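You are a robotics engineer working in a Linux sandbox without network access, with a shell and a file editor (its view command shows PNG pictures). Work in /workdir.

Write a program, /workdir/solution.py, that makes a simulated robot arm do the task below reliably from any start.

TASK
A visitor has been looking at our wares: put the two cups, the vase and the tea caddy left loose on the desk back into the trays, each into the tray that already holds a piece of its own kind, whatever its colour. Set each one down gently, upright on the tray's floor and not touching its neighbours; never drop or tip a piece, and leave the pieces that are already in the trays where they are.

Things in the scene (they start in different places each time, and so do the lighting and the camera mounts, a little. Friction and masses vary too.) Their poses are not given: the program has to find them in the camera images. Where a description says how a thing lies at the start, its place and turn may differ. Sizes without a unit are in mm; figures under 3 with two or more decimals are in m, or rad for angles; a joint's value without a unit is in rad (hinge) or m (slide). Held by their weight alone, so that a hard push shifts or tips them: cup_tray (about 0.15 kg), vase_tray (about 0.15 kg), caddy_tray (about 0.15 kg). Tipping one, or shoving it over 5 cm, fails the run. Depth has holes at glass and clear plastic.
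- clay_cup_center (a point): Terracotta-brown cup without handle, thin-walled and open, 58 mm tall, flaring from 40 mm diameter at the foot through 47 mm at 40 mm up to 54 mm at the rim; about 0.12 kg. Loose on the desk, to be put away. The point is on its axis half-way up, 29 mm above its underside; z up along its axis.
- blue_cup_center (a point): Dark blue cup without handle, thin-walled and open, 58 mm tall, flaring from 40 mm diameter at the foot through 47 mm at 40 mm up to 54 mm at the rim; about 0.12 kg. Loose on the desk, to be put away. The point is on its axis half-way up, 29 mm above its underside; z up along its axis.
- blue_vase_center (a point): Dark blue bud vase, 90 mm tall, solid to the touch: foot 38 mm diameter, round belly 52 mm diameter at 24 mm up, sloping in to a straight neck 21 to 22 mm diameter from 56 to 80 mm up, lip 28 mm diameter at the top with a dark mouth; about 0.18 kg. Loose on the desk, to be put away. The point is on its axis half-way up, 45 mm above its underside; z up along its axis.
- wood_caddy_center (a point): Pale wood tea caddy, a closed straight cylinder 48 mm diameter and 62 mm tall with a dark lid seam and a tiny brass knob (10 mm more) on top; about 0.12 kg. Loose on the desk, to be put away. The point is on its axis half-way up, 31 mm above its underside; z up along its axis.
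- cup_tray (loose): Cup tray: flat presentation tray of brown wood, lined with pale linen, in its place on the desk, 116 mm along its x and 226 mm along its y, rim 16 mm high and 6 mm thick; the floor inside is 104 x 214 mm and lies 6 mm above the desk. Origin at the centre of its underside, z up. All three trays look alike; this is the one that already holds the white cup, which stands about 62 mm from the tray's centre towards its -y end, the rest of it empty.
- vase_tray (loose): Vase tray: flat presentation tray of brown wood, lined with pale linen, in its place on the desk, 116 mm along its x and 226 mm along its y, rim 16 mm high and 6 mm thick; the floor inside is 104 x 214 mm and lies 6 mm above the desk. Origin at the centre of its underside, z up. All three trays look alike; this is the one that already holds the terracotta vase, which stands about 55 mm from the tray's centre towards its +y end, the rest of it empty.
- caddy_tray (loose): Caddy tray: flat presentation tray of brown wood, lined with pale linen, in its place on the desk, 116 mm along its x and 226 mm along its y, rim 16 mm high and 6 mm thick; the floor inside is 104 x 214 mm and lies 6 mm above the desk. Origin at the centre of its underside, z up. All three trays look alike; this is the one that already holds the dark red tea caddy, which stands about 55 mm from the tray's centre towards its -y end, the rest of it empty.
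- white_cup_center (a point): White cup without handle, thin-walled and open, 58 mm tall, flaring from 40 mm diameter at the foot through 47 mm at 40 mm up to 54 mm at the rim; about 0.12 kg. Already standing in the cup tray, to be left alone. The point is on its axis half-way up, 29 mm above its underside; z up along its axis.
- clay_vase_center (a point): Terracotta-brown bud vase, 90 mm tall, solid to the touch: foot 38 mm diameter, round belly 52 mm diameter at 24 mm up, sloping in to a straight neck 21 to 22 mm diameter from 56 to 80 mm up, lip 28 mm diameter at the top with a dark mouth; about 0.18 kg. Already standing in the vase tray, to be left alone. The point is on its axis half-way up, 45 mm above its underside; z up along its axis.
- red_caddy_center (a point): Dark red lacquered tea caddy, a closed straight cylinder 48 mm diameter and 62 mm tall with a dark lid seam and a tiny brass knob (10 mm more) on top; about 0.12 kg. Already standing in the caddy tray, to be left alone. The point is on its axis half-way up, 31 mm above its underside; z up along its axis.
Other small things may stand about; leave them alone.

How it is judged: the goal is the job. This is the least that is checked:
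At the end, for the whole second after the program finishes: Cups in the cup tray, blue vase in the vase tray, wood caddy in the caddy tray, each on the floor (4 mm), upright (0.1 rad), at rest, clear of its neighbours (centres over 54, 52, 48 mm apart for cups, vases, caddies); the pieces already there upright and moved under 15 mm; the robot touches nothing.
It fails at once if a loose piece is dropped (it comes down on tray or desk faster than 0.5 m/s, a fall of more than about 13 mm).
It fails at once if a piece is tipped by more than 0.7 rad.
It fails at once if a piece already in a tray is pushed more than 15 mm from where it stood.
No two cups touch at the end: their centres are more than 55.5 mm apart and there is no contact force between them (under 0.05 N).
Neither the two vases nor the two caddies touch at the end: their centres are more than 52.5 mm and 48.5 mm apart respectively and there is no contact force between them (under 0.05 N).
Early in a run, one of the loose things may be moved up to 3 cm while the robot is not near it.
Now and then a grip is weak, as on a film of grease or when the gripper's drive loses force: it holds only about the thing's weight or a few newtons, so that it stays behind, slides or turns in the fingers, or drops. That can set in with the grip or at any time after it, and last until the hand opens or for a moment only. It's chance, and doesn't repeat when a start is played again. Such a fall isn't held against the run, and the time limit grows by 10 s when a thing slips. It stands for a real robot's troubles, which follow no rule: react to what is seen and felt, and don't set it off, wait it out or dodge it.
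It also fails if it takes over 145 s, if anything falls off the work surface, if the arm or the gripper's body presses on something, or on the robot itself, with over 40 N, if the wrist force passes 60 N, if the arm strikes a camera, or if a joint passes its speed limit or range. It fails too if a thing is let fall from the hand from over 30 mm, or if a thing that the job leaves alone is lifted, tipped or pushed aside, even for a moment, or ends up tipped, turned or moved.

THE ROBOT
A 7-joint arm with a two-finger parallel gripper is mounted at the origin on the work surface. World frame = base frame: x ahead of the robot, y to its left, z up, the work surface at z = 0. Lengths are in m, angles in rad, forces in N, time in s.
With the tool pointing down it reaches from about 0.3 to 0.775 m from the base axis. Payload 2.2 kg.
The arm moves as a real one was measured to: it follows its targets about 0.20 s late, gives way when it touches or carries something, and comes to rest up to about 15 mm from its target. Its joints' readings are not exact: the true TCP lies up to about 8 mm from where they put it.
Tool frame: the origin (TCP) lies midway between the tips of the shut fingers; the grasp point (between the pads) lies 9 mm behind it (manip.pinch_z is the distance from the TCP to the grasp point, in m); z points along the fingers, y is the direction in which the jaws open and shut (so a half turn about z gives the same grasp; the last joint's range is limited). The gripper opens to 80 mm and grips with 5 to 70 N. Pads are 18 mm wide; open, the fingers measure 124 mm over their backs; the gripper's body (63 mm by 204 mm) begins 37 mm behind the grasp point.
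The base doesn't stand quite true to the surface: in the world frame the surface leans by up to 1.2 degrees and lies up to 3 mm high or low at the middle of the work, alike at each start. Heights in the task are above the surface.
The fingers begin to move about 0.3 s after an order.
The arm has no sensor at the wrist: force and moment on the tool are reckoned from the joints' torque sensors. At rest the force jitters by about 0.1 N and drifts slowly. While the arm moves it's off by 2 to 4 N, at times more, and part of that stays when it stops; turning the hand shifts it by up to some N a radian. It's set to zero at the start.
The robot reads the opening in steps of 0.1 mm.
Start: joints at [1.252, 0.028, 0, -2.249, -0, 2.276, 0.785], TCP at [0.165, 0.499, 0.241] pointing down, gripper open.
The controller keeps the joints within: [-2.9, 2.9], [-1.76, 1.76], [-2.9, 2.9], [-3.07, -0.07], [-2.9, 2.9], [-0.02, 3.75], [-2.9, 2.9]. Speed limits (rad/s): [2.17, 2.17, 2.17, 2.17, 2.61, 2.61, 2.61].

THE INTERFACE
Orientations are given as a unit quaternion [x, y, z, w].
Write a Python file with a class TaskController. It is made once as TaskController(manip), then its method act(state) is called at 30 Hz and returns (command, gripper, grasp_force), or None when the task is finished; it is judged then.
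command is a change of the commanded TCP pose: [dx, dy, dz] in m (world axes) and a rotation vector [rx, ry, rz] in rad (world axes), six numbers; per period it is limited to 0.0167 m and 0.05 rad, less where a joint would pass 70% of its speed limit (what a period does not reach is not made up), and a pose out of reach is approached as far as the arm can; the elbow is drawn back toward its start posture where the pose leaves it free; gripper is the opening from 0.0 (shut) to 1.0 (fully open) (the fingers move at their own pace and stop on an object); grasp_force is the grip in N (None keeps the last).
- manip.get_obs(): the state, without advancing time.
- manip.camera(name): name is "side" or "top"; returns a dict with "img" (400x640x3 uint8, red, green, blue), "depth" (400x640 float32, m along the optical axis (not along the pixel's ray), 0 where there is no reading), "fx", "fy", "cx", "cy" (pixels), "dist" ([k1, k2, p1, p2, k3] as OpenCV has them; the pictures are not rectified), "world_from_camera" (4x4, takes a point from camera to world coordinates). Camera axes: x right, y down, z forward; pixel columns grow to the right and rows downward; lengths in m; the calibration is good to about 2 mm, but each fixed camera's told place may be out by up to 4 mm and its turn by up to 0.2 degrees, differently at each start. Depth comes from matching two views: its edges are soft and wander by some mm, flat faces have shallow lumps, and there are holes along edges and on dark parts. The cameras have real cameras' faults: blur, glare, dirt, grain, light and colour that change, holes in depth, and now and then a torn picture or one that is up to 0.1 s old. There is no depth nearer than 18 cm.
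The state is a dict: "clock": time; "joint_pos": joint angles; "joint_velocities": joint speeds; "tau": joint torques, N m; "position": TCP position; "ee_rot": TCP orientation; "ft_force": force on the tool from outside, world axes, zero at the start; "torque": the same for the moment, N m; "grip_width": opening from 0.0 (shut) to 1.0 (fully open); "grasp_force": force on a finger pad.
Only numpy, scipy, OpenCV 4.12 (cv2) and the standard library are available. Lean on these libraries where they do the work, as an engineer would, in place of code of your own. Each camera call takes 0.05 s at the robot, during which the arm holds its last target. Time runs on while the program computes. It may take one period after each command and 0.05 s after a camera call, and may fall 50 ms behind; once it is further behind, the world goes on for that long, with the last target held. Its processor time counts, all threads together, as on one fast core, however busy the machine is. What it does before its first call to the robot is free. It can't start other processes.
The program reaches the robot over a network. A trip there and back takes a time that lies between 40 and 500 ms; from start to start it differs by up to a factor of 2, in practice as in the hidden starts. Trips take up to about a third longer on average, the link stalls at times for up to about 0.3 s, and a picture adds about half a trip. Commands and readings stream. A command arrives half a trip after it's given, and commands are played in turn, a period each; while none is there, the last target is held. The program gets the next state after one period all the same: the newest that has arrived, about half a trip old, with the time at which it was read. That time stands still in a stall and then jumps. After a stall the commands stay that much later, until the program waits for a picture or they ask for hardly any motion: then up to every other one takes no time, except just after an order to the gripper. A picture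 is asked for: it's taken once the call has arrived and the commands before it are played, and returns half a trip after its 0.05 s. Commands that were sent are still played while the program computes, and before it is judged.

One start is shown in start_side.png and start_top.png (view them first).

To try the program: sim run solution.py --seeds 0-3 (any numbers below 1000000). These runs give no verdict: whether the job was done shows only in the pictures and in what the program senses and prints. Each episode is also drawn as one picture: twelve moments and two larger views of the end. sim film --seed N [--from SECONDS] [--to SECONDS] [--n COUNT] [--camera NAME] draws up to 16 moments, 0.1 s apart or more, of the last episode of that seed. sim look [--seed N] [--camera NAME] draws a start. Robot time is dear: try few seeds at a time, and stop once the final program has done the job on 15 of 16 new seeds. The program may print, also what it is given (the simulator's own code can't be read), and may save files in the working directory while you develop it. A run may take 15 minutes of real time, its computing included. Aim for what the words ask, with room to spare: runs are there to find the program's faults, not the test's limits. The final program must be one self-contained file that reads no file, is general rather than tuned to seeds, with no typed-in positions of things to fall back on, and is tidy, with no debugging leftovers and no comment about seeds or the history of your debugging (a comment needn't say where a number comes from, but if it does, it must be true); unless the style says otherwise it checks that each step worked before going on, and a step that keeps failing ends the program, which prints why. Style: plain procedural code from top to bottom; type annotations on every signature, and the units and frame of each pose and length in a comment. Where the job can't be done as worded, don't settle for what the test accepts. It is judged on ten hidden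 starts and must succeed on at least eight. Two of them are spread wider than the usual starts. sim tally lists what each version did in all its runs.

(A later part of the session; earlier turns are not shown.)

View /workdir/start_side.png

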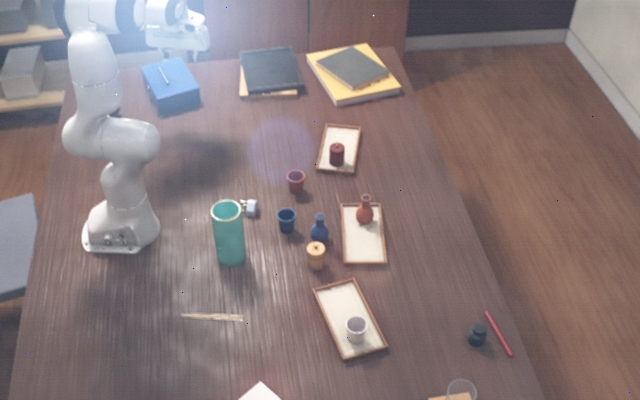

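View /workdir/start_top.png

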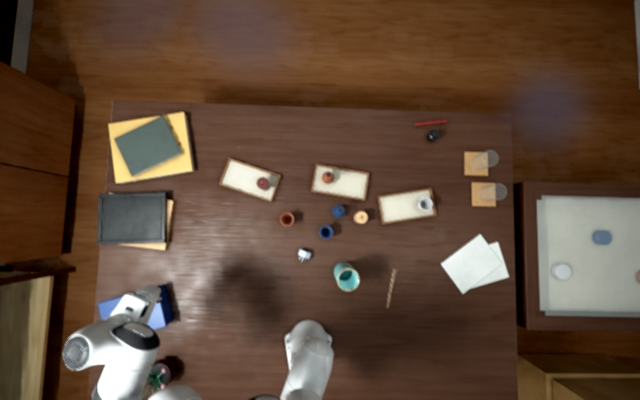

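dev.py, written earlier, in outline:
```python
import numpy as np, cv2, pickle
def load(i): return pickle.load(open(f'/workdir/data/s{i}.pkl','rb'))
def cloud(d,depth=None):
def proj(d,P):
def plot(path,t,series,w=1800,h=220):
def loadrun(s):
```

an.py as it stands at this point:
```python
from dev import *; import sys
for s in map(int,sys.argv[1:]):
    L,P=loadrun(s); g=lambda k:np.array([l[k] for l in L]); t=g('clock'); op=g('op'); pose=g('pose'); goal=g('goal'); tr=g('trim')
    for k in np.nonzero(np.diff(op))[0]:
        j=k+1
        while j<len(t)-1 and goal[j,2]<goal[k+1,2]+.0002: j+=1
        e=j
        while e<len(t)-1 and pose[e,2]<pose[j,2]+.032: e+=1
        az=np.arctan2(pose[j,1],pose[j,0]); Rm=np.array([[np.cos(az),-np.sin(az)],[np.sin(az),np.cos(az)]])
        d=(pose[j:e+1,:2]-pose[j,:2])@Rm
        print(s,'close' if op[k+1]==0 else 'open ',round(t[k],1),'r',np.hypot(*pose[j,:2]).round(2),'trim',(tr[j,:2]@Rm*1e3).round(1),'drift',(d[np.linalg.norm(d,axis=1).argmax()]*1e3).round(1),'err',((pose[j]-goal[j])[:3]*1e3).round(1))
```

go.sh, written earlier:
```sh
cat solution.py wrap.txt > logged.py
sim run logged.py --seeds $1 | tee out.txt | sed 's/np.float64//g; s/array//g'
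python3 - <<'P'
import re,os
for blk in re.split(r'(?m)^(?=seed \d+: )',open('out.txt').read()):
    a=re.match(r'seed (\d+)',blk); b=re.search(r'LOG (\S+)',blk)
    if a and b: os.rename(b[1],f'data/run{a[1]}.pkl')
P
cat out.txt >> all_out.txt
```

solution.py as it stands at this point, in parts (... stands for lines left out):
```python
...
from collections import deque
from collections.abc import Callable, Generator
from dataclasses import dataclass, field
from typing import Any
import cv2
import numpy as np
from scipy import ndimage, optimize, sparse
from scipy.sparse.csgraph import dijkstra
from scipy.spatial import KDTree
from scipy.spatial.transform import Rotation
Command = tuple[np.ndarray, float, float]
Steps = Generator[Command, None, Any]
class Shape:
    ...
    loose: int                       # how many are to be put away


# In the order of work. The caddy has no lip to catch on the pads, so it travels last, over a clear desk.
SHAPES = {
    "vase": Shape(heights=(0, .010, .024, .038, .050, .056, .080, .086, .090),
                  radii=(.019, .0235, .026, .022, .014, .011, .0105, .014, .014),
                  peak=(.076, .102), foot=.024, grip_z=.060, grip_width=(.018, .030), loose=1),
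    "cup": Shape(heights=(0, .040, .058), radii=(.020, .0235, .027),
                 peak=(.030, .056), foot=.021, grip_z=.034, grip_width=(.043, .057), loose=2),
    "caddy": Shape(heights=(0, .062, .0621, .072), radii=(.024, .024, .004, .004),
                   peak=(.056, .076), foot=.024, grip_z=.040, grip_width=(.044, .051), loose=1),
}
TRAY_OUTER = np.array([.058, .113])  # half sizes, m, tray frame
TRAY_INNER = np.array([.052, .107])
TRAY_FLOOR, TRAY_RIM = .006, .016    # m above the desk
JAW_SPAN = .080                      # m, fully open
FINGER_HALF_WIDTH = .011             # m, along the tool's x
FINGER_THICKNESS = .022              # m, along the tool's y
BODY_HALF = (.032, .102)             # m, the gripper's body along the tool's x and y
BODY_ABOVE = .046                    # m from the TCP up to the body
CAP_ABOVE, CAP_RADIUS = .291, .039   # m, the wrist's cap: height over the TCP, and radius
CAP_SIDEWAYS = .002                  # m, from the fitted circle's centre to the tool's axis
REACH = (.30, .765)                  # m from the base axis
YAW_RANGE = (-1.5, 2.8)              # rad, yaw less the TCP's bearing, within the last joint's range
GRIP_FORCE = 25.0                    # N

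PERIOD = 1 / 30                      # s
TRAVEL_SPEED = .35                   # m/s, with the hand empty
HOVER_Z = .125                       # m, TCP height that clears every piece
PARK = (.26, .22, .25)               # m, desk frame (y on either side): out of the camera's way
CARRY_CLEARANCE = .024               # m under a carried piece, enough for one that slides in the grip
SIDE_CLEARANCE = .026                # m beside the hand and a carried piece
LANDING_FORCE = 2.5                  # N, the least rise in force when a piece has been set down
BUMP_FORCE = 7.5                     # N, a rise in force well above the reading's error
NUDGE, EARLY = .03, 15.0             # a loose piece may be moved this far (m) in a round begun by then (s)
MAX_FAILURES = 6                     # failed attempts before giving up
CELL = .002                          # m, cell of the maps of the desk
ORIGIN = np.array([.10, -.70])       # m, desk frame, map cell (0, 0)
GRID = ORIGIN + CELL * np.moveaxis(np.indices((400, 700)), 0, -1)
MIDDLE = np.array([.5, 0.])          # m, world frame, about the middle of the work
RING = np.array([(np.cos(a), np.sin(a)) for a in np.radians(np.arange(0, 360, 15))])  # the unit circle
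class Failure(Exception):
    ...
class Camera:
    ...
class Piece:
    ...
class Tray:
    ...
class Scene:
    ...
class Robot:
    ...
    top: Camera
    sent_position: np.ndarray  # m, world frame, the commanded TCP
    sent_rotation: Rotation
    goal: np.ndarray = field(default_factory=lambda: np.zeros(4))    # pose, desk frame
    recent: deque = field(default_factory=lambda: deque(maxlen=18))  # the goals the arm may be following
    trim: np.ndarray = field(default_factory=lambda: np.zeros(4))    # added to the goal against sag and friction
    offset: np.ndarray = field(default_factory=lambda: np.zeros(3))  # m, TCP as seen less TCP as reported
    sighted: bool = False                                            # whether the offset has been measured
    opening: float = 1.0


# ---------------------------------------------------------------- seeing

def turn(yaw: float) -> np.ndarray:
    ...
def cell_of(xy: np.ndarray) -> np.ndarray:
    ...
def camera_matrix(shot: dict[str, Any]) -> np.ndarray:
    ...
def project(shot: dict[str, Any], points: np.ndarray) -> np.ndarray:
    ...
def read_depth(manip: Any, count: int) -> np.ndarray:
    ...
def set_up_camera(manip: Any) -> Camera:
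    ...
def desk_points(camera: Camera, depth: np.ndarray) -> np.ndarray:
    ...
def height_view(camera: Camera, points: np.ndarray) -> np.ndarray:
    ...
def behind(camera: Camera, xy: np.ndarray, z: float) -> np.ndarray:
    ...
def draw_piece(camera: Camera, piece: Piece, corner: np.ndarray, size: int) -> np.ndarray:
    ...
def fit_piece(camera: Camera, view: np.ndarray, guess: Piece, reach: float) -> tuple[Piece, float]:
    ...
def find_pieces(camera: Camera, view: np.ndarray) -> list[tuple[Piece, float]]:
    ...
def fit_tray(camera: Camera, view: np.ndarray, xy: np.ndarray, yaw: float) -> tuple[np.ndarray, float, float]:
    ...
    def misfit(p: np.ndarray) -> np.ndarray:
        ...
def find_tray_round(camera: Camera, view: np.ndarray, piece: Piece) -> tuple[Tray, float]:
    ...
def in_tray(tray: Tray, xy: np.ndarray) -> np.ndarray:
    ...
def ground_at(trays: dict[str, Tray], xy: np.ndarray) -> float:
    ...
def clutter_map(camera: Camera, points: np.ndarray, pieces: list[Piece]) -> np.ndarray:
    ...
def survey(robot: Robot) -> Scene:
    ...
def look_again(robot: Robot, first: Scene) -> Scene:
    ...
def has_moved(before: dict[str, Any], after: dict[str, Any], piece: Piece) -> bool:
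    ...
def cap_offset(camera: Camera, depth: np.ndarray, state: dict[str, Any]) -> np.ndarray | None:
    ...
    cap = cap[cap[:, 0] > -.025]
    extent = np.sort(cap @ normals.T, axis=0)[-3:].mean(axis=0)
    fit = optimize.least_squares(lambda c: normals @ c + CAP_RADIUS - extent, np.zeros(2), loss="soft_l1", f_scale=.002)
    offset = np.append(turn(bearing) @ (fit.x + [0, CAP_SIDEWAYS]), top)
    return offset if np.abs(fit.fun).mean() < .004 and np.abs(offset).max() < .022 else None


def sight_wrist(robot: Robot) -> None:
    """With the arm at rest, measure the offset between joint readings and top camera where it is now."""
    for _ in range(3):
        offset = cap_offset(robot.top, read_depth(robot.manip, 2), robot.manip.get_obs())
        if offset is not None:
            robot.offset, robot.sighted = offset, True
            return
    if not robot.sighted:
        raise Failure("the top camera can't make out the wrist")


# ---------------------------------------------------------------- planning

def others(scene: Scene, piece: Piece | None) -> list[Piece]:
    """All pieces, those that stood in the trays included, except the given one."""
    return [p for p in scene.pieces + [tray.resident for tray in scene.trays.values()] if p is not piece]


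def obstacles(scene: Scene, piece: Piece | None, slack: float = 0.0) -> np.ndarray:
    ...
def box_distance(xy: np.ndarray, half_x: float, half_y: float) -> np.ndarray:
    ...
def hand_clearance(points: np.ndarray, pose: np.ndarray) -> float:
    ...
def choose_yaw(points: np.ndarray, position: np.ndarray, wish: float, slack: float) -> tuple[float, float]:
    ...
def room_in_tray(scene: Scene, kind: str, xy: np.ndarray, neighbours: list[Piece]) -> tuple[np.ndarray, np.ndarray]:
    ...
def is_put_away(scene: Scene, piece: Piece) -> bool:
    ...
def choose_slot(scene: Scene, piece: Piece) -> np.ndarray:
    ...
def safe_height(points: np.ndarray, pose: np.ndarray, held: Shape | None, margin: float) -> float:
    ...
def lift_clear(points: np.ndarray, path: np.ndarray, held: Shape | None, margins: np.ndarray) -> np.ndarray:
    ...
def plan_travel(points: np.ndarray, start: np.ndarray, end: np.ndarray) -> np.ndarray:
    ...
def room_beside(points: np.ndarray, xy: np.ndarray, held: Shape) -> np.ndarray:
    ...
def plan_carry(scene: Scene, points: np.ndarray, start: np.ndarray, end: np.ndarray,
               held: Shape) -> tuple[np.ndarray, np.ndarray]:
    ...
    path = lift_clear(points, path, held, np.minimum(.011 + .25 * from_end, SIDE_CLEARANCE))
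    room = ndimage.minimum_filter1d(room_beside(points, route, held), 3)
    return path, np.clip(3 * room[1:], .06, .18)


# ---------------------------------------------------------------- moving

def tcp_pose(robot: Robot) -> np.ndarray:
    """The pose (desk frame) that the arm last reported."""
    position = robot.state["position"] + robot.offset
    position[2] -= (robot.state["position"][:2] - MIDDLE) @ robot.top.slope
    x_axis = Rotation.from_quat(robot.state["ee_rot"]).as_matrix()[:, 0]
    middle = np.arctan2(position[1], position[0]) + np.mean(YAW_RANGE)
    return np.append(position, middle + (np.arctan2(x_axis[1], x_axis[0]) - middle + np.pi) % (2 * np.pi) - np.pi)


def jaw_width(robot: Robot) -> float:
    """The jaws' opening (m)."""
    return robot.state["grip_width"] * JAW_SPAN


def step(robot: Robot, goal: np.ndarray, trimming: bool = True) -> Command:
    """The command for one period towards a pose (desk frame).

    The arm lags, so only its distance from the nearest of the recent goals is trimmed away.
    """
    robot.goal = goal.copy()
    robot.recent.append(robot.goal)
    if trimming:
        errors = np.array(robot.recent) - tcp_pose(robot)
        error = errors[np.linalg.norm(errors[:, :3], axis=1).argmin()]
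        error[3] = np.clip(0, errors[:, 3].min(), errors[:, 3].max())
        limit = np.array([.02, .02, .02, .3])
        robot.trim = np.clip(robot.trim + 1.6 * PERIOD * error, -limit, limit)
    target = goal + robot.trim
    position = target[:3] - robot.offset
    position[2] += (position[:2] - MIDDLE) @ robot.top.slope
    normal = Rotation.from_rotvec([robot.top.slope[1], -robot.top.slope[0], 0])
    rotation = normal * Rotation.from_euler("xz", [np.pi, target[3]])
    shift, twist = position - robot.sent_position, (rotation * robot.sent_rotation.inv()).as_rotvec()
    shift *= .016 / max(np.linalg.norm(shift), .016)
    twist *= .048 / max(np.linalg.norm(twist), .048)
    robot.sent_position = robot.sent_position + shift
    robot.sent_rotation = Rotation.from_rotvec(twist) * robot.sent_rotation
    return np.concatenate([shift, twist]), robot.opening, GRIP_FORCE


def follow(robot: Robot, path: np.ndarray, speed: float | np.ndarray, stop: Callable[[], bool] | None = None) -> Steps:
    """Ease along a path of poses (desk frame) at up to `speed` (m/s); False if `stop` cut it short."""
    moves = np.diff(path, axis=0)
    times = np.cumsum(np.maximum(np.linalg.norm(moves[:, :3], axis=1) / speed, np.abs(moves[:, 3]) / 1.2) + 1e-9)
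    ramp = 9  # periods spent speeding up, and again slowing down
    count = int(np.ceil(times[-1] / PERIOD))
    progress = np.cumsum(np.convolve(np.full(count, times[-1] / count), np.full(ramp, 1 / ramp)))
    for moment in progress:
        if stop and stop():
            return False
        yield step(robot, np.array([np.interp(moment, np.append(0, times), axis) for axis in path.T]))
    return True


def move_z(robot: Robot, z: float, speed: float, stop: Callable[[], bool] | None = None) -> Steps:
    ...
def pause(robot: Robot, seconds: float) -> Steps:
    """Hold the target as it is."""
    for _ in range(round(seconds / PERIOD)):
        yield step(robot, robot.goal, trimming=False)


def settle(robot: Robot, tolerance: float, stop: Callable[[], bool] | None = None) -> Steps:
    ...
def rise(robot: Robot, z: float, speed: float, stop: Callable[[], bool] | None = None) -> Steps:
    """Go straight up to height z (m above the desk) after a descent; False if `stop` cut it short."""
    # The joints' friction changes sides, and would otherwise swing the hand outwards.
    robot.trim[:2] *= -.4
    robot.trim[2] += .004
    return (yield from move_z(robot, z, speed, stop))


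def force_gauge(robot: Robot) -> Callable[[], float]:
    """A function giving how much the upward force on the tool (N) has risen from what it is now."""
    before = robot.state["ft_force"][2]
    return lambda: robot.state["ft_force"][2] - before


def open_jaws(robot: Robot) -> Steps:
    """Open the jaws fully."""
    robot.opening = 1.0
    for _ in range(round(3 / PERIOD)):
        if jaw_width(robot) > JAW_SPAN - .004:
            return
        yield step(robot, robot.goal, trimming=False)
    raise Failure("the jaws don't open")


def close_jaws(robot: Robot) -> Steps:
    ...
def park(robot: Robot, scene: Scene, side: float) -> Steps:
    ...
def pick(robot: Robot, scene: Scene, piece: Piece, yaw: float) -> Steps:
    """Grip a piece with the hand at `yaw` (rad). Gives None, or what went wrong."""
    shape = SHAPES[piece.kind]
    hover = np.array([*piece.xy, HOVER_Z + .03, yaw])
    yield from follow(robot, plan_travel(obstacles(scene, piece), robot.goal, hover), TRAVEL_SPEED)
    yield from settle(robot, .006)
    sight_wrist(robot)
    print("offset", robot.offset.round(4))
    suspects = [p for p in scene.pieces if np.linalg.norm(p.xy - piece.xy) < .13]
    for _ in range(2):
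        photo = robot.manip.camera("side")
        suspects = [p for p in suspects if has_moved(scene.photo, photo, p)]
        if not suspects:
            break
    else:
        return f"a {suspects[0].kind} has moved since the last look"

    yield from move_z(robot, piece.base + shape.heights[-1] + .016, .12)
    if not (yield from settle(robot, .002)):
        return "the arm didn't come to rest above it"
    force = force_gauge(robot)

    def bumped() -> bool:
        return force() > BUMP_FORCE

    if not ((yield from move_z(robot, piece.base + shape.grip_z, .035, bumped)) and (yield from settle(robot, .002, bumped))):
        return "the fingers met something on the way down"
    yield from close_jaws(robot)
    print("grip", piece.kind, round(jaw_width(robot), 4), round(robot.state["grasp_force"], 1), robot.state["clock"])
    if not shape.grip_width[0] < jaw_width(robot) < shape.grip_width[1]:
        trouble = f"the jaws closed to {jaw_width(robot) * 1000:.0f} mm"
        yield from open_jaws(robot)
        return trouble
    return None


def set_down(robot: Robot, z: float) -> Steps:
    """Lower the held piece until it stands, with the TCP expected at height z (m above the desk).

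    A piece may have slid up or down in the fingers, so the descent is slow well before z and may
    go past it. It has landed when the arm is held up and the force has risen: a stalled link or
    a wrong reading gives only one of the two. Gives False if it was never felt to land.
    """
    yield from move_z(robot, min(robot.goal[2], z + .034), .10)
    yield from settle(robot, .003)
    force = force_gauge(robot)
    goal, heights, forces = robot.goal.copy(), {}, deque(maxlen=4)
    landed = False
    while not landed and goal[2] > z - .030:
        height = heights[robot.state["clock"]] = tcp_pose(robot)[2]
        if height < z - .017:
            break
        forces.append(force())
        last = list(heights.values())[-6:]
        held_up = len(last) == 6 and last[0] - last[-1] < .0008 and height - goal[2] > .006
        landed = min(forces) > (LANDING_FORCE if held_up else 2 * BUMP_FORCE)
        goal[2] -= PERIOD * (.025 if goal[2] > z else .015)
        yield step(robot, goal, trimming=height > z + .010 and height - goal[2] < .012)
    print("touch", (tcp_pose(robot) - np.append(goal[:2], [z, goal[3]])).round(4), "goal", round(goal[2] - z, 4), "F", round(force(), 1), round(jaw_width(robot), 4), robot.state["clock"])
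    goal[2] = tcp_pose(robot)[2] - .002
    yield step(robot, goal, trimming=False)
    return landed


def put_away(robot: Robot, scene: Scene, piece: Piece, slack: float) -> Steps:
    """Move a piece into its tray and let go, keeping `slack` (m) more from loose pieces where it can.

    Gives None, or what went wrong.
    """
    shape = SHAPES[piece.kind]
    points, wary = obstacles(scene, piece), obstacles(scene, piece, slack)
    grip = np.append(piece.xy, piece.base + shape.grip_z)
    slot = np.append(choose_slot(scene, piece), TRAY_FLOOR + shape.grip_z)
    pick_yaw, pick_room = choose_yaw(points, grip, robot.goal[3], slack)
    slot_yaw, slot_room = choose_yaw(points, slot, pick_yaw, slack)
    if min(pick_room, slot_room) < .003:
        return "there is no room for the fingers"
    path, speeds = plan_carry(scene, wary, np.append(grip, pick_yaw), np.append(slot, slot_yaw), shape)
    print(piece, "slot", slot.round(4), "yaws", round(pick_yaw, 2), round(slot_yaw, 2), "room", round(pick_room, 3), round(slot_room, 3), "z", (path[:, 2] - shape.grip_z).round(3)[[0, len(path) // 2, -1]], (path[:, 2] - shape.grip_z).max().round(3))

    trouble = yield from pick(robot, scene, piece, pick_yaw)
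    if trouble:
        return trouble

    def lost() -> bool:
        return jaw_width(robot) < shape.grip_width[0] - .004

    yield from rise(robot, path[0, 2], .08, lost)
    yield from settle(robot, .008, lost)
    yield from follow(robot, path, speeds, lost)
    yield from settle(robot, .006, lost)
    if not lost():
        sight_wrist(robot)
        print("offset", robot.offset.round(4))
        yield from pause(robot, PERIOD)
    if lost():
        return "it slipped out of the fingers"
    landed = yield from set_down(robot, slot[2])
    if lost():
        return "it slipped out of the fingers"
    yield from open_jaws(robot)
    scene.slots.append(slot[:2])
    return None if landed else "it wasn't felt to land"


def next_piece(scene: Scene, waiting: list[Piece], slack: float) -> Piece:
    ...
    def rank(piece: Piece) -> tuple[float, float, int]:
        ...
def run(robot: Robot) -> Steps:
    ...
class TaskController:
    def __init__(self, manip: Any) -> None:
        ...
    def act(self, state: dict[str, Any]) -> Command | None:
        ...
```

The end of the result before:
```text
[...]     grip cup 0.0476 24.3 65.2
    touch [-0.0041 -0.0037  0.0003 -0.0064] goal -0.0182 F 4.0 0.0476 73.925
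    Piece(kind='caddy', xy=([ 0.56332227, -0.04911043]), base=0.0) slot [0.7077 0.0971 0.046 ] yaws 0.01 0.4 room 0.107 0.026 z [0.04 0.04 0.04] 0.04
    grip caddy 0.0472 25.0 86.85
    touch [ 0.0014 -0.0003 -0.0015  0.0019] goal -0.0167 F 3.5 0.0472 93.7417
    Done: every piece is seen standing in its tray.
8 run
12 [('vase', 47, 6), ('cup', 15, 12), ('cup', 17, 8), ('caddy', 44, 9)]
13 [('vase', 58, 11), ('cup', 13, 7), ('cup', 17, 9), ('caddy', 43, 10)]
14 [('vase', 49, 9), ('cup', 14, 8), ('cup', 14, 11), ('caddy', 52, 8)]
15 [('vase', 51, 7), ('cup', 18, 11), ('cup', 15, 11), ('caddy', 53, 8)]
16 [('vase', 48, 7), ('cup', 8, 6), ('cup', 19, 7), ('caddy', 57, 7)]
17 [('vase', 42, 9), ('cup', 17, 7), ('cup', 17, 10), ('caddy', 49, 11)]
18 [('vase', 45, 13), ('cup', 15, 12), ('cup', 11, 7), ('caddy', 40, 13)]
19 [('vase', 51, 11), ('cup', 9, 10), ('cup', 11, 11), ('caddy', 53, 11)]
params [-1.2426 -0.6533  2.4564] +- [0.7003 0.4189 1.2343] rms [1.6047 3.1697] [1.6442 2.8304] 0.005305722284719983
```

```bash
cd /workdir; cat > pl2.py <<'E'
from dev import *; import sys
ims=[]
for a in sys.argv[1:]:
    s,t0,t1=map(float,a.split(':')); L,P=loadrun(int(s)); L=[l for l in L if t0<=l['clock']<=t1]; g=lambda k:np.array([l[k] for l in L]); t=g('clock')
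    plot('pics/p.png',t,[(a+' z',np.c_[g('goal')[:,2],g('pose')[:,2]]),('F',g('ft_force')),('xy err',np.clip((g('pose')-g('goal'))[:,:2],-.012,.012)),('trim',g('trim')[:,:3]),('gf',g('grasp_force'))],w=900,h=140); ims.append(cv2.imread('pics/p.png'))
cv2.imwrite('pics/p.png',np.vstack([np.hstack(ims[i:i+2]) for i in range(0,len(ims),2)]))
E
python3 pl2.py 18:91:98.5 16:13:20 13:10.5:21 19:69:76
```

View /workdir/pics/p.png

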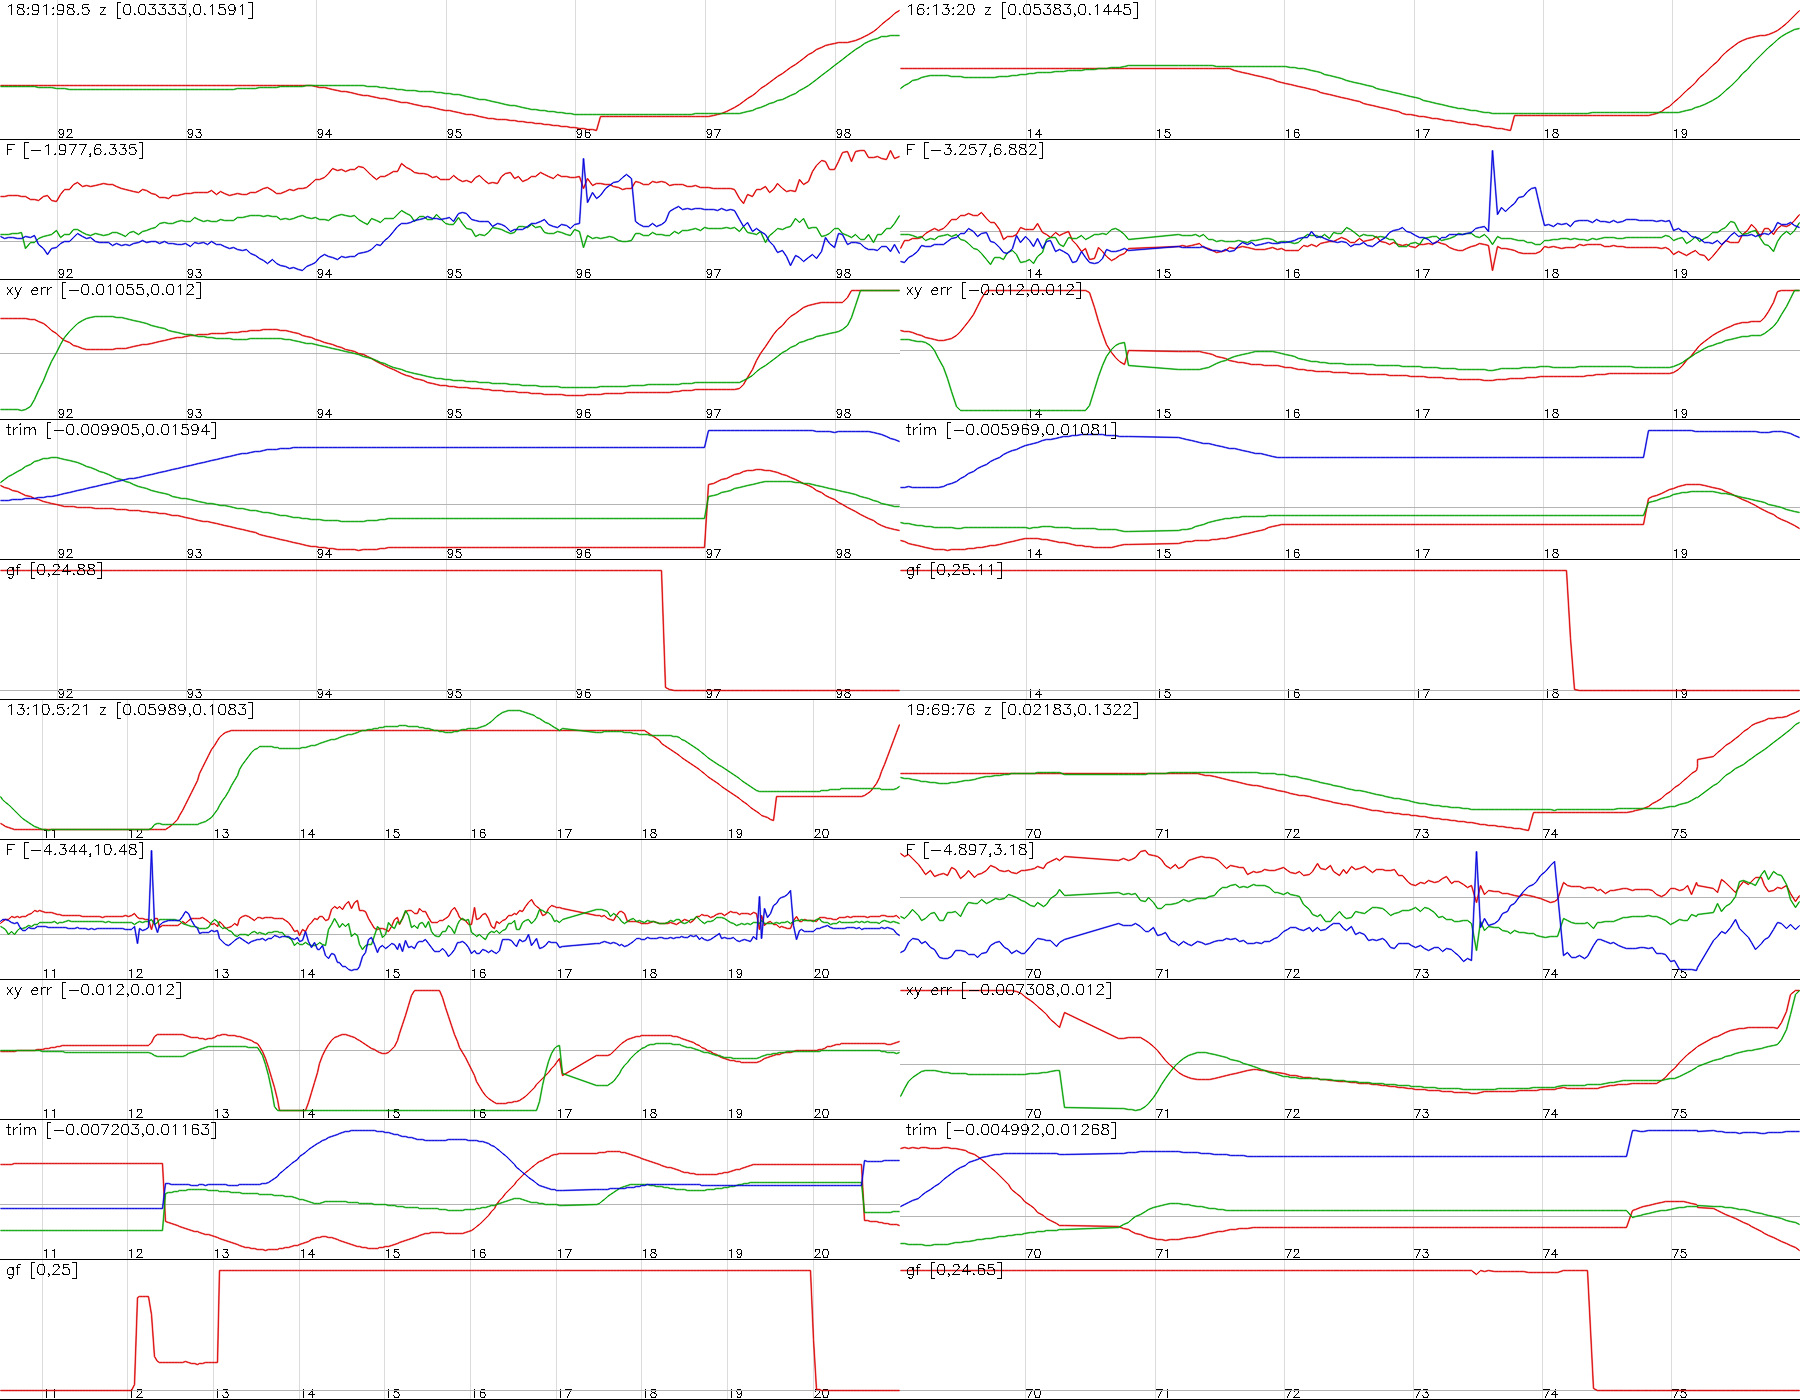

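```bash
cd /workdir; cat > cal3.py <<'E'
from dev import *
X=[];Y=[]
for s in range(12,20):
    L,P=loadrun(s); g=lambda k:np.array([l[k] for l in L]); off=g('off'); pose=g('pose')
    k=np.nonzero(np.abs(np.diff(off,axis=0)).sum(1))[0]+1
    x=pose[k,:2]-pose[k,:2].mean(0); y=off[k]-off[k].mean(0); X.append(x);Y.append(y)
    print(s,np.linalg.lstsq(x,y,rcond=None)[0].ravel(),off[k].mean(0))
X=np.vstack(X);Y=np.vstack(Y); c=np.linalg.lstsq(X,Y,rcond=None)[0]; print(c,Y.std(0),(Y-X@c).std(0))
E
python3 cal3.py
```

```text
12 [-0.0091  0.0043 -0.0075  0.0021 -0.0167  0.002 ] [-0.0059  0.0043 -0.0002]
13 [ 0.0007  0.0051  0.0001 -0.0049 -0.0137  0.0028] [0.     0.0056 0.0021]
14 [-0.0081  0.0057 -0.0031 -0.0058 -0.0116  0.0019] [-0.0067  0.004   0.0012]
15 [-0.0069  0.0143 -0.0079  0.0014 -0.0105  0.0046] [-0.0051  0.0035  0.0008]
16 [-0.0177  0.0099 -0.0127  0.0034 -0.019  -0.0051] [-0.0087 -0.0011  0.0007]
17 [-0.0174  0.0118 -0.0082  0.0005 -0.0134  0.0023] [-0.0078  0.005   0.    ]
18 [-0.0145  0.0032 -0.0096  0.0013 -0.0164  0.006 ] [-0.0044  0.0013 -0.0004]
19 [-0.0162  0.0023 -0.0028 -0.0013 -0.0191  0.0003] [-0.0018  0.0024  0.0004]
[[-0.01    0.0058 -0.0065]
 [-0.0011 -0.0147  0.0022]] [0.0018 0.0038 0.0013] [0.0015 0.0015 0.001 ]
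```

```bash
cd /workdir; python3 - <<'E'
s=open('solution.py').read()
def rep(a,b):
    global s
    assert s.count(a)>=1,a
    s=s.replace(a,b)
def between(a,b,new):
    global s
    i=s.index(a); j=s.index(b,i); s=s[:i]+new+s[j:]
rep("grip_z=.060","grip_z=.062")
rep("REACH = (","""OFFSET_GRADIENT = -.013              # how that offset changes with x and y, m per m, as measured on this robot
TRIM_DOWN, TRIM_UP = .007, -.003     # m outwards, the trim against the joints' friction going down and up
REACH = (""")
rep("# how that offset changes with x and y, m per m, as measured on this robot","# m per m, measured: change of the camera-to-arm offset with x and y")
between("    sighted: bool","    opening","    sighted_at: np.ndarray | None = None                             # m, desk frame, where that was measured\n")
between("def sight_wrist","# ---------------------------------------------------------------- planning","")
s=s.replace("# ---------------------------------------------------------------- planning","# ---------------------------------------------------------------- planning",1)
rep('''def tcp_pose(''','''def offset_at(robot: Robot, xy: np.ndarray) -> np.ndarray:
    """The TCP as seen less the TCP as reported (m), with the TCP at xy (m, desk frame)."""
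    if robot.sighted_at is None:
        return robot.offset
    return robot.offset + np.append(OFFSET_GRADIENT * (xy - robot.sighted_at), 0)


def tcp_pose(''')
rep('robot.state["position"] + robot.offset','robot.state["position"] + offset_at(robot, robot.state["position"][:2] + robot.offset[:2])')
rep("target[:3] - robot.offset","target[:3] - offset_at(robot, goal[:2])")
rep("goal: np.ndarray, trimming: bool = True)","goal: np.ndarray, trimmed: tuple[int, ...] = ALL_AXES)")
rep('''    """The command for one period towards a pose (desk frame).

    The arm lags, so only its distance from the nearest of the recent goals is trimmed away.
''','''    """The command for one period towards a pose (desk frame), trimming the error along the axes given.

    The arm lags, so its error is taken from the nearest of the recent goals.
''')
between("    if trimming:","    target = goal",'''    errors = np.array(robot.recent) - tcp_pose(robot)
    error = errors[np.linalg.norm(errors[:, :3], axis=1).argmin()]
    error[3] = np.clip(0, errors[:, 3].min(), errors[:, 3].max())
    robot.trim = np.clip(robot.trim + TRIM_GAIN * PERIOD * error * np.isin(ALL_AXES, trimmed), -TRIM_LIMIT, TRIM_LIMIT)
''')
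rep("trimming=False","trimmed=()")
rep("TRAVEL_SPEED =","""ALL_AXES, LEVEL_AXES = (0, 1, 2, 3), (0, 1, 3)  # of a pose
TRIM_GAIN = 1.6                      # 1/s
TRIM_LIMIT = np.array([.02, .02, .02, .3])  # m and rad
TRAVEL_SPEED =""")
rep('''    times = np.cumsum(np.maximum(np.linalg.norm(moves[:, :3], axis=1) / speed, np.abs(moves[:, 3]) / 1.2) + 1e-9)
''','''    swings = np.diff(np.arctan2(path[:, 1], path[:, 0]))
    turns = np.maximum(np.abs(moves[:, 3]), np.abs(moves[:, 3] - swings))
    times = np.cumsum(np.maximum(np.linalg.norm(moves[:, :3], axis=1) / speed, turns / TURN_SPEED) + 1e-9)
''')
rep("HOVER_Z = .125 ","TURN_SPEED = 1.3                     # rad/s, of the hand and of the last joint\nHOVER_Z = .125 ")
between("def rise(","def force_gauge",'''def preset_trim(robot: Robot, outwards: float) -> None:
    """Set the trim away from the base (m) for a vertical move, in which friction swings the hand aside."""
    direction = robot.goal[:2] / np.linalg.norm(robot.goal[:2])
    robot.trim[:2] += (outwards - robot.trim[:2] @ direction) * direction


def rise(robot: Robot, z: float, speed: float, stop: Callable[[], bool] | None = None) -> Steps:
    """Go straight up to height z (m above the desk), unless `stop` cuts it short."""
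    preset_trim(robot, TRIM_UP)
    robot.trim[2] = max(robot.trim[2], .004)
    yield from move_z(robot, z, speed, stop)


def sight_wrist(robot: Robot) -> Steps:
    """Measure the offset between joint readings and top camera where the arm rests now."""
    yield from pause(robot, .2)
    for _ in range(3):
        offset = cap_offset(robot.top, read_depth(robot.manip, 2), robot.manip.get_obs())
        if offset is not None:
            robot.offset, robot.sighted_at = offset, robot.goal[:2].copy()
            break
    if robot.sighted_at is None:
        raise Failure("the top camera can't make out the wrist")
    yield from pause(robot, PERIOD)


''')
rep("    sight_wrist(robot)\n    print","    yield from sight_wrist(robot)\n    print")
rep('''    yield from close_jaws(robot)
    print(''','''    yield from close_jaws(robot)
    if robot.state["grasp_force"] < GRIP_FORCE / 2:
        print(f"The grip on the {piece.kind} is weak: gripping again.")
        yield from open_jaws(robot)
        yield from close_jaws(robot)
    print(''')
rep('''    if not shape.grip_width[0] < jaw_width(robot) < shape.grip_width[1]:
        trouble = f"the jaws closed to {jaw_width(robot) * 1000:.0f} mm"
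        yield from open_jaws(robot)
        return trouble
''','''    width, grip = jaw_width(robot), robot.state["grasp_force"]
    if not (shape.grip_width[0] < width < shape.grip_width[1] and grip >= GRIP_FORCE / 2):
        yield from open_jaws(robot)
        return f"the jaws closed to {width * 1000:.0f} mm with {grip:.0f} N"
''')
rep("def set_down(robot: Robot, z: float)","def set_down(robot: Robot, z: float, lost: Callable[[], bool])")
rep('''Gives False if it was never felt to land.''','''Gives False if it was `lost` or never felt to land.''')
rep('''    yield from move_z(robot, min(robot.goal[2], z + .034), .10)
    yield from settle(robot, .003)
''','''    yield from move_z(robot, min(robot.goal[2], z + .034), .10, lost)
    yield from settle(robot, .003, lost)
    preset_trim(robot, TRIM_DOWN)
''')
rep("while not landed and goal[2] > z - .030:","while not landed and not lost() and goal[2] > z - .032:")
rep("trimming=height > z + .010 and height - goal[2] < .012","trimmed=() if held_up else LEVEL_AXES")
rep('''    goal[2] = tcp_pose(robot)[2] - .002
''','''    goal[2] = tcp_pose(robot)[2] - .002 - max(robot.trim[2], 0)
''')
between('''    if not lost():
        sight_wrist''','''    if lost():
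        return "it slipped out of the fingers"
    yield from open_jaws''','''    if lost():
        return "it slipped out of the fingers"
    yield from sight_wrist(robot)
    print("offset", robot.offset.round(4))
    landed = yield from set_down(robot, slot[2], lost)
''')
open('solution.py','w').write(s)
E
grep -n "trim\[2\]" solution.py
```

```text
686:    robot.trim[2] = max(robot.trim[2], .004)
807:    goal[2] = tcp_pose(robot)[2] - .002 - max(robot.trim[2], 0)
```

```bash
cd /workdir; python3 - <<'E'
s=open('solution.py').read()
def rep(a,b):
    global s
    assert s.count(a)>=1,a
    s=s.replace(a,b)
rep(" - .002 - max(robot.trim[2], 0)"," - .002")
rep("TRIM_DOWN, TRIM_UP = .007, -.003     # m outwards, the trim against the joints' friction going down and up","TRIM_DOWN, TRIM_UP = (.006, 0.), (-.003, .006)  # m outwards and up, against the joints' friction")
rep('''outwards: float) -> None:
    """Set the trim away from the base (m) for a vertical move, in which friction swings the hand aside."""''','''outwards: float, up: float) -> None:
    """Set the trim (m) for a vertical move, in which friction holds the hand back and swings it aside."""''')
rep("direction) * direction\n","direction) * direction\n    robot.trim[2] = up\n")
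rep("    preset_trim(robot, TRIM_UP)\n    robot.trim[2] = max(robot.trim[2], .004)\n","    preset_trim(robot, *TRIM_UP)\n")
rep("preset_trim(robot, TRIM_DOWN)","preset_trim(robot, *TRIM_DOWN)")
open('solution.py','w').write(s)
E
sed -i 's/off=r.offset.copy()/off=offset_at(r,r.goal[:2])/' wrap.txt
bash go.sh 18-23 | grep -v -e 'moved? .* \[0 0\]' -e offset -e LOG -e drawn -e printed -e '  scene' -e Piece | cut -c1-190; python3 cal.py 18 19 20 21 22 23; python3 an.py 18 19 20 21
```

```text
seed 18: ran (100.67 s, 1.51 s of it while the program computed)
  peaks (forces smoothed over 0.04 s; joint_speed as a share of its limit): {'wrist_N': 4.47, 'joint_speed': 0.61}
    grip vase 0.021 24.8 11.075
    touch [-0.0013  0.0018  0.002  -0.0002] goal -0.0047 F 5.2 0.0209 25.0917
    grip cup 0.0475 24.5 38.65
    touch [ 0.001  -0.      0.0017 -0.    ] goal -0.0072 F 4.7 0.0475 47.1833
    grip cup 0.0486 24.4 60.1583
    touch [ 0.0001 -0.0003  0.0007  0.0012] goal -0.0067 F 4.5 0.0486 68.0583
    grip caddy 0.0474 24.9 83.3917
    touch [ 0.001   0.0006  0.0013 -0.0008] goal -0.0082 F 3.5 0.0474 94.2833
    Done: every piece is seen standing in its tray.
seed 19: ran (98.3 s, 1.67 s of it while the program computed)
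  peaks (forces smoothed over 0.04 s; joint_speed as a share of its limit): {'wrist_N': 4.76, 'joint_speed': 0.61}
       moved? vase 0.19 0.99 [ 1 -9]
       moved? vase 0.19 0.99 [ 1 -9]
    With the vase: a vase has moved since the last look.
    grip vase 0.0209 25.0 16.9
    touch [ 0.0001  0.0002 -0.0001 -0.0002] goal -0.0077 F 4.1 0.0209 29.1333
       moved? cup 0.87 0.87 [1 0]
    grip cup 0.0468 24.5 41.3333
    touch [0.0011 0.0009 0.0003 0.0001] goal -0.0082 F 3.8 0.0468 52.4917
    grip cup 0.0481 24.4 64.2667
    touch [ 0.0007  0.0007  0.0014 -0.003 ] goal -0.0062 F 3.9 0.0481 72.3833
    grip caddy 0.0472 25.0 85.6833
    touch [ 0.0011  0.0001 -0.0003  0.0001] goal -0.0077 F 3.7 0.0472 92.0167
    Done: every piece is seen standing in its tray.
seed 20: ran (96.86 s, 1.88 s of it while the program computed)
  peaks (forces smoothed over 0.04 s; joint_speed as a share of its limit): {'wrist_N': 4.53, 'joint_speed': 0.57}
       moved? cup 0.48 0.97 [ 3 -6]
       moved? cup 0.48 0.97 [ 3 -6]
    With the vase: a cup has moved since the last look.
    grip cup 0.0469 24.6 18.4667
    touch [ 0.0009 -0.0003 -0.0002  0.0046] goal -0.0092 F 3.6 0.0469 25.1333
    grip vase 0.021 23.9 39.7167
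    touch [ 0.0015 -0.0007  0.0004  0.0032] goal -0.0092 F 3.4 0.021 50.9083
    grip cup 0.0481 24.4 62.875
    touch [ 0.0005  0.0005  0.0027 -0.0044] goal -0.0047 F 6.1 0.0481 69.0417
    grip caddy 0.0472 25.0 81.425
    touch [0.0011 0.0008 0.0015 0.0001] goal -0.0057 F 4.6 0.0472 91.0417
    Done: every piece is seen standing in its tray.
seed 21: ran (90.21 s, 1.59 s of it while the program computed)
  peaks (forces smoothed over 0.04 s; joint_speed as a share of its limit): {'wrist_N': 4.56, 'joint_speed': 0.6}
    grip vase 0.0214 20.3 12.3583
    touch [ 0.001  -0.0001 -0.001   0.0023] goal -0.0077 F 4.1 0.0213 20.3667
    grip cup 0.0464 24.8 34.5167
    touch [ 0.0009 -0.0003 -0.0006  0.0012] goal -0.0072 F 3.7 0.0464 43.6667
    grip cup 0.0474 24.4 56.4
    touch [ 0.0003 -0.0004  0.0008 -0.    ] goal -0.0062 F 4.4 0.0474 63.125
    grip caddy 0.0472 24.9 75.6083
    touch [0.0013 0.0007 0.001  0.0002] goal -0.0057 F 4.9 0.0472 84.45
    Done: every piece is seen standing in its tray.
seed 22: ran (89.45 s, 1.53 s of it while the program computed)
  peaks (forces smoothed over 0.04 s; joint_speed as a share of its limit): {'wrist_N': 5.1, 'joint_speed': 0.58}
    grip vase 0.0209 27.1 12.7167
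    touch [-0.      0.0006  0.0008  0.0003] goal -0.0062 F 4.4 0.0209 22.2417
       moved? cup 0.54 0.57 [ 3 -1]
    grip cup 0.0468 25.6 35.7083
    touch [ 0.0008 -0.0006 -0.0011  0.    ] goal -0.0077 F 4.1 0.0468 42.45
    grip cup 0.0469 24.4 55.4667
    touch [ 0.0012 -0.0001  0.0001 -0.0035] goal -0.0077 F 3.8 0.0469 62.3583
    grip caddy 0.0472 25.0 76.4417
    touch [ 0.0005  0.0003 -0.0003  0.0005] goal -0.0072 F 4.5 0.0472 83.525
    Done: every piece is seen standing in its tray.
seed 23: ran (90.95 s, 1.63 s of it while the program computed)
  peaks (forces smoothed over 0.04 s; joint_speed as a share of its limit): {'wrist_N': 4.93, 'joint_speed': 0.58}
       moved? caddy 0.62 0.93 [ 3 -4]
       moved? caddy 0.62 0.93 [ 3 -4]
    With the vase: a caddy has moved since the last look.
    grip vase 0.0209 25.0 18.2333
    touch [0.0011 0.0008 0.0003 0.0009] goal -0.0067 F 4.3 0.0209 27.425
    grip cup 0.0469 24.4 38.9083
    touch [0.0014 0.0003 0.0003 0.0014] goal -0.0077 F 3.7 0.0469 46.3583
    grip cup 0.0469 24.5 59.3
    touch [ 0.0002 -0.0007  0.0008  0.0017] goal -0.0062 F 6.5 0.0469 65.4583
    grip caddy 0.0472 24.9 78.85
    touch [ 0.0004 -0.0013  0.      0.001 ] goal -0.0067 F 5.0 0.0472 85.2417
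    Done: every piece is seen standing in its tray.
6 run
18 [('vase', 45, 12), ('cup', 16, 11), ('cup', 11, 7), ('caddy', 49, 9)]
19 [('vase', 51, 7), ('cup', 17, 5), ('cup', 12, 10), ('caddy', 55, 12)]
20 [('cup', 17, 10), ('vase', 28, 12), ('cup', 17, 9), ('caddy', 51, 9)]
21 [('vase', 27, 10), ('cup', 17, 7), ('cup', 18, 12), ('caddy', 58, 9)]
22 [('vase', 53, 8), ('cup', 13, 13), ('cup', 15, 11), ('caddy', 44, 9)]
23 [('vase', 45, 11), ('cup', 19, 8), ('cup', 13, 14), ('caddy', 55, 11)]
params [-1.1379 -0.5317  3.7056] +- [0.6163 0.3584 1.0303] rms [1.57   2.3135] [1.4884 1.7443] 0.00527816530589143
18 close 9.8 r 0.44 trim [-3.  -0.1] drift [3.9 0.6] err [-0.5  0.   1.6]
18 open  25.1 r 0.67 trim [-2.9 -2.2] drift [6.7 0. ] err [-0.6  0.7  0.4]
18 close 37.6 r 0.53 trim [-3.1  0.4] drift [ 2.  -0.6] err [1.3 0.3 1.4]
18 open  47.2 r 0.68 trim [-3.1 -0.9] drift [ 5. -0.] err [2.5 0.4 1.8]
18 close 59.1 r 0.48 trim [-3.1  0.8] drift [4.5 0.4] err [1.4 0.2 1. ]
18 open  68.1 r 0.74 trim [-3.1  0.8] drift [8.6 0.6] err [ 1.  -0.4 -0.4]
18 close 82.4 r 0.61 trim [-3.1 -4. ] drift [7. 0.] err [ 1.  -0.4 -0.4]
18 open  94.3 r 0.7 trim [-3.1  4.6] drift [6.5 0.1] err [1.3 1.1 0.2]
19 close 15.6 r 0.6 trim [-3.  -0.7] drift [3.1 0.1] err [0.5 0.4 0.4]
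19 open  29.1 r 0.56 trim [-3.1 -1.8] drift [3.9 0.2] err [ 0.7 -0.8  0.7]
19 close 40.3 r 0.61 trim [-3.1  0.8] drift [ 2.8 -0.3] err [ 1.3 -0.2 -0. ]
19 open  52.5 r 0.58 trim [-3.1  1. ] drift [ 3.  -0.3] err [1.3 1.2 1.1]
19 close 63.3 r 0.49 trim [-3.1 -0.1] drift [1.6 0.5] err [1.3 0.4 1.6]
19 open  72.4 r 0.66 trim [-3.1  2.1] drift [ 5.1 -0.1] err [0.9 1.1 0.8]
19 close 84.7 r 0.57 trim [-3.1 -2.1] drift [ 3.8 -0.2] err [ 1.1 -0.  -0.3]
19 open  92.0 r 0.71 trim [-3.1  0.1] drift [ 7.5 -0. ] err [ 1.   0.2 -0.6]
20 close 17.5 r 0.55 trim [-3.1 -1. ] drift [2.5 0.3] err [ 1.2 -0.4 -0.6]
20 open  25.1 r 0.66 trim [-3.1 -0.1] drift [5.6 0.5] err [ 1.1 -0.8  0.8]
20 close 38.5 r 0.43 trim [-3.   1.2] drift [ 2.9 -0.5] err [ 0.5  0.2 -0.7]
20 open  50.9 r 0.7 trim [-3.1 -3.2] drift [ 5.7 -0.1] err [ 1.7 -1.4  1.7]
20 close 61.9 r 0.47 trim [-3.1  2.9] drift [3.7 0.2] err [1.3 0.3 1.5]
20 open  69.0 r 0.63 trim [-3.  1.] drift [7.2 0.1] err [0.8 0.2 0.2]
20 close 80.5 r 0.43 trim [-3.1 -1.4] drift [4.8 0.4] err [ 1.1 -0.2  0.9]
20 open  91.0 r 0.63 trim [-3.1  4.3] drift [ 4.6 -0.2] err [1.2 1.  0.4]
21 close 11.1 r 0.51 trim [-3.1 -0.6] drift [2.3 0.5] err [ 1.   0.  -0.3]
21 open  20.4 r 0.69 trim [-3.1 -2.3] drift [ 6.  -0.1] err [ 1.5 -0.5  0.5]
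21 close 33.5 r 0.44 trim [-3.   1.4] drift [ 4.8 -0.8] err [ 0.5  0.3 -0.6]
21 open  43.7 r 0.72 trim [-3.1 -3.3] drift [ 7.5 -0.3] err [ 1.1 -0.7 -0.1]
21 close 55.4 r 0.54 trim [-3.1  0.9] drift [ 5.5 -0.5] err [ 1.2 -0.3 -0.2]
21 open  63.1 r 0.68 trim [-3.  -1.7] drift [ 7.9 -0.2] err [ 0.7 -0.3 -1.4]
21 close 74.6 r 0.47 trim [-3.1 -1.8] drift [ 5.4 -1. ] err [1.2 0.1 0.2]
21 open  84.4 r 0.57 trim [-3.1  3.9] drift [ 5.4 -0.4] err [ 1.   0.8 -0.9]
```

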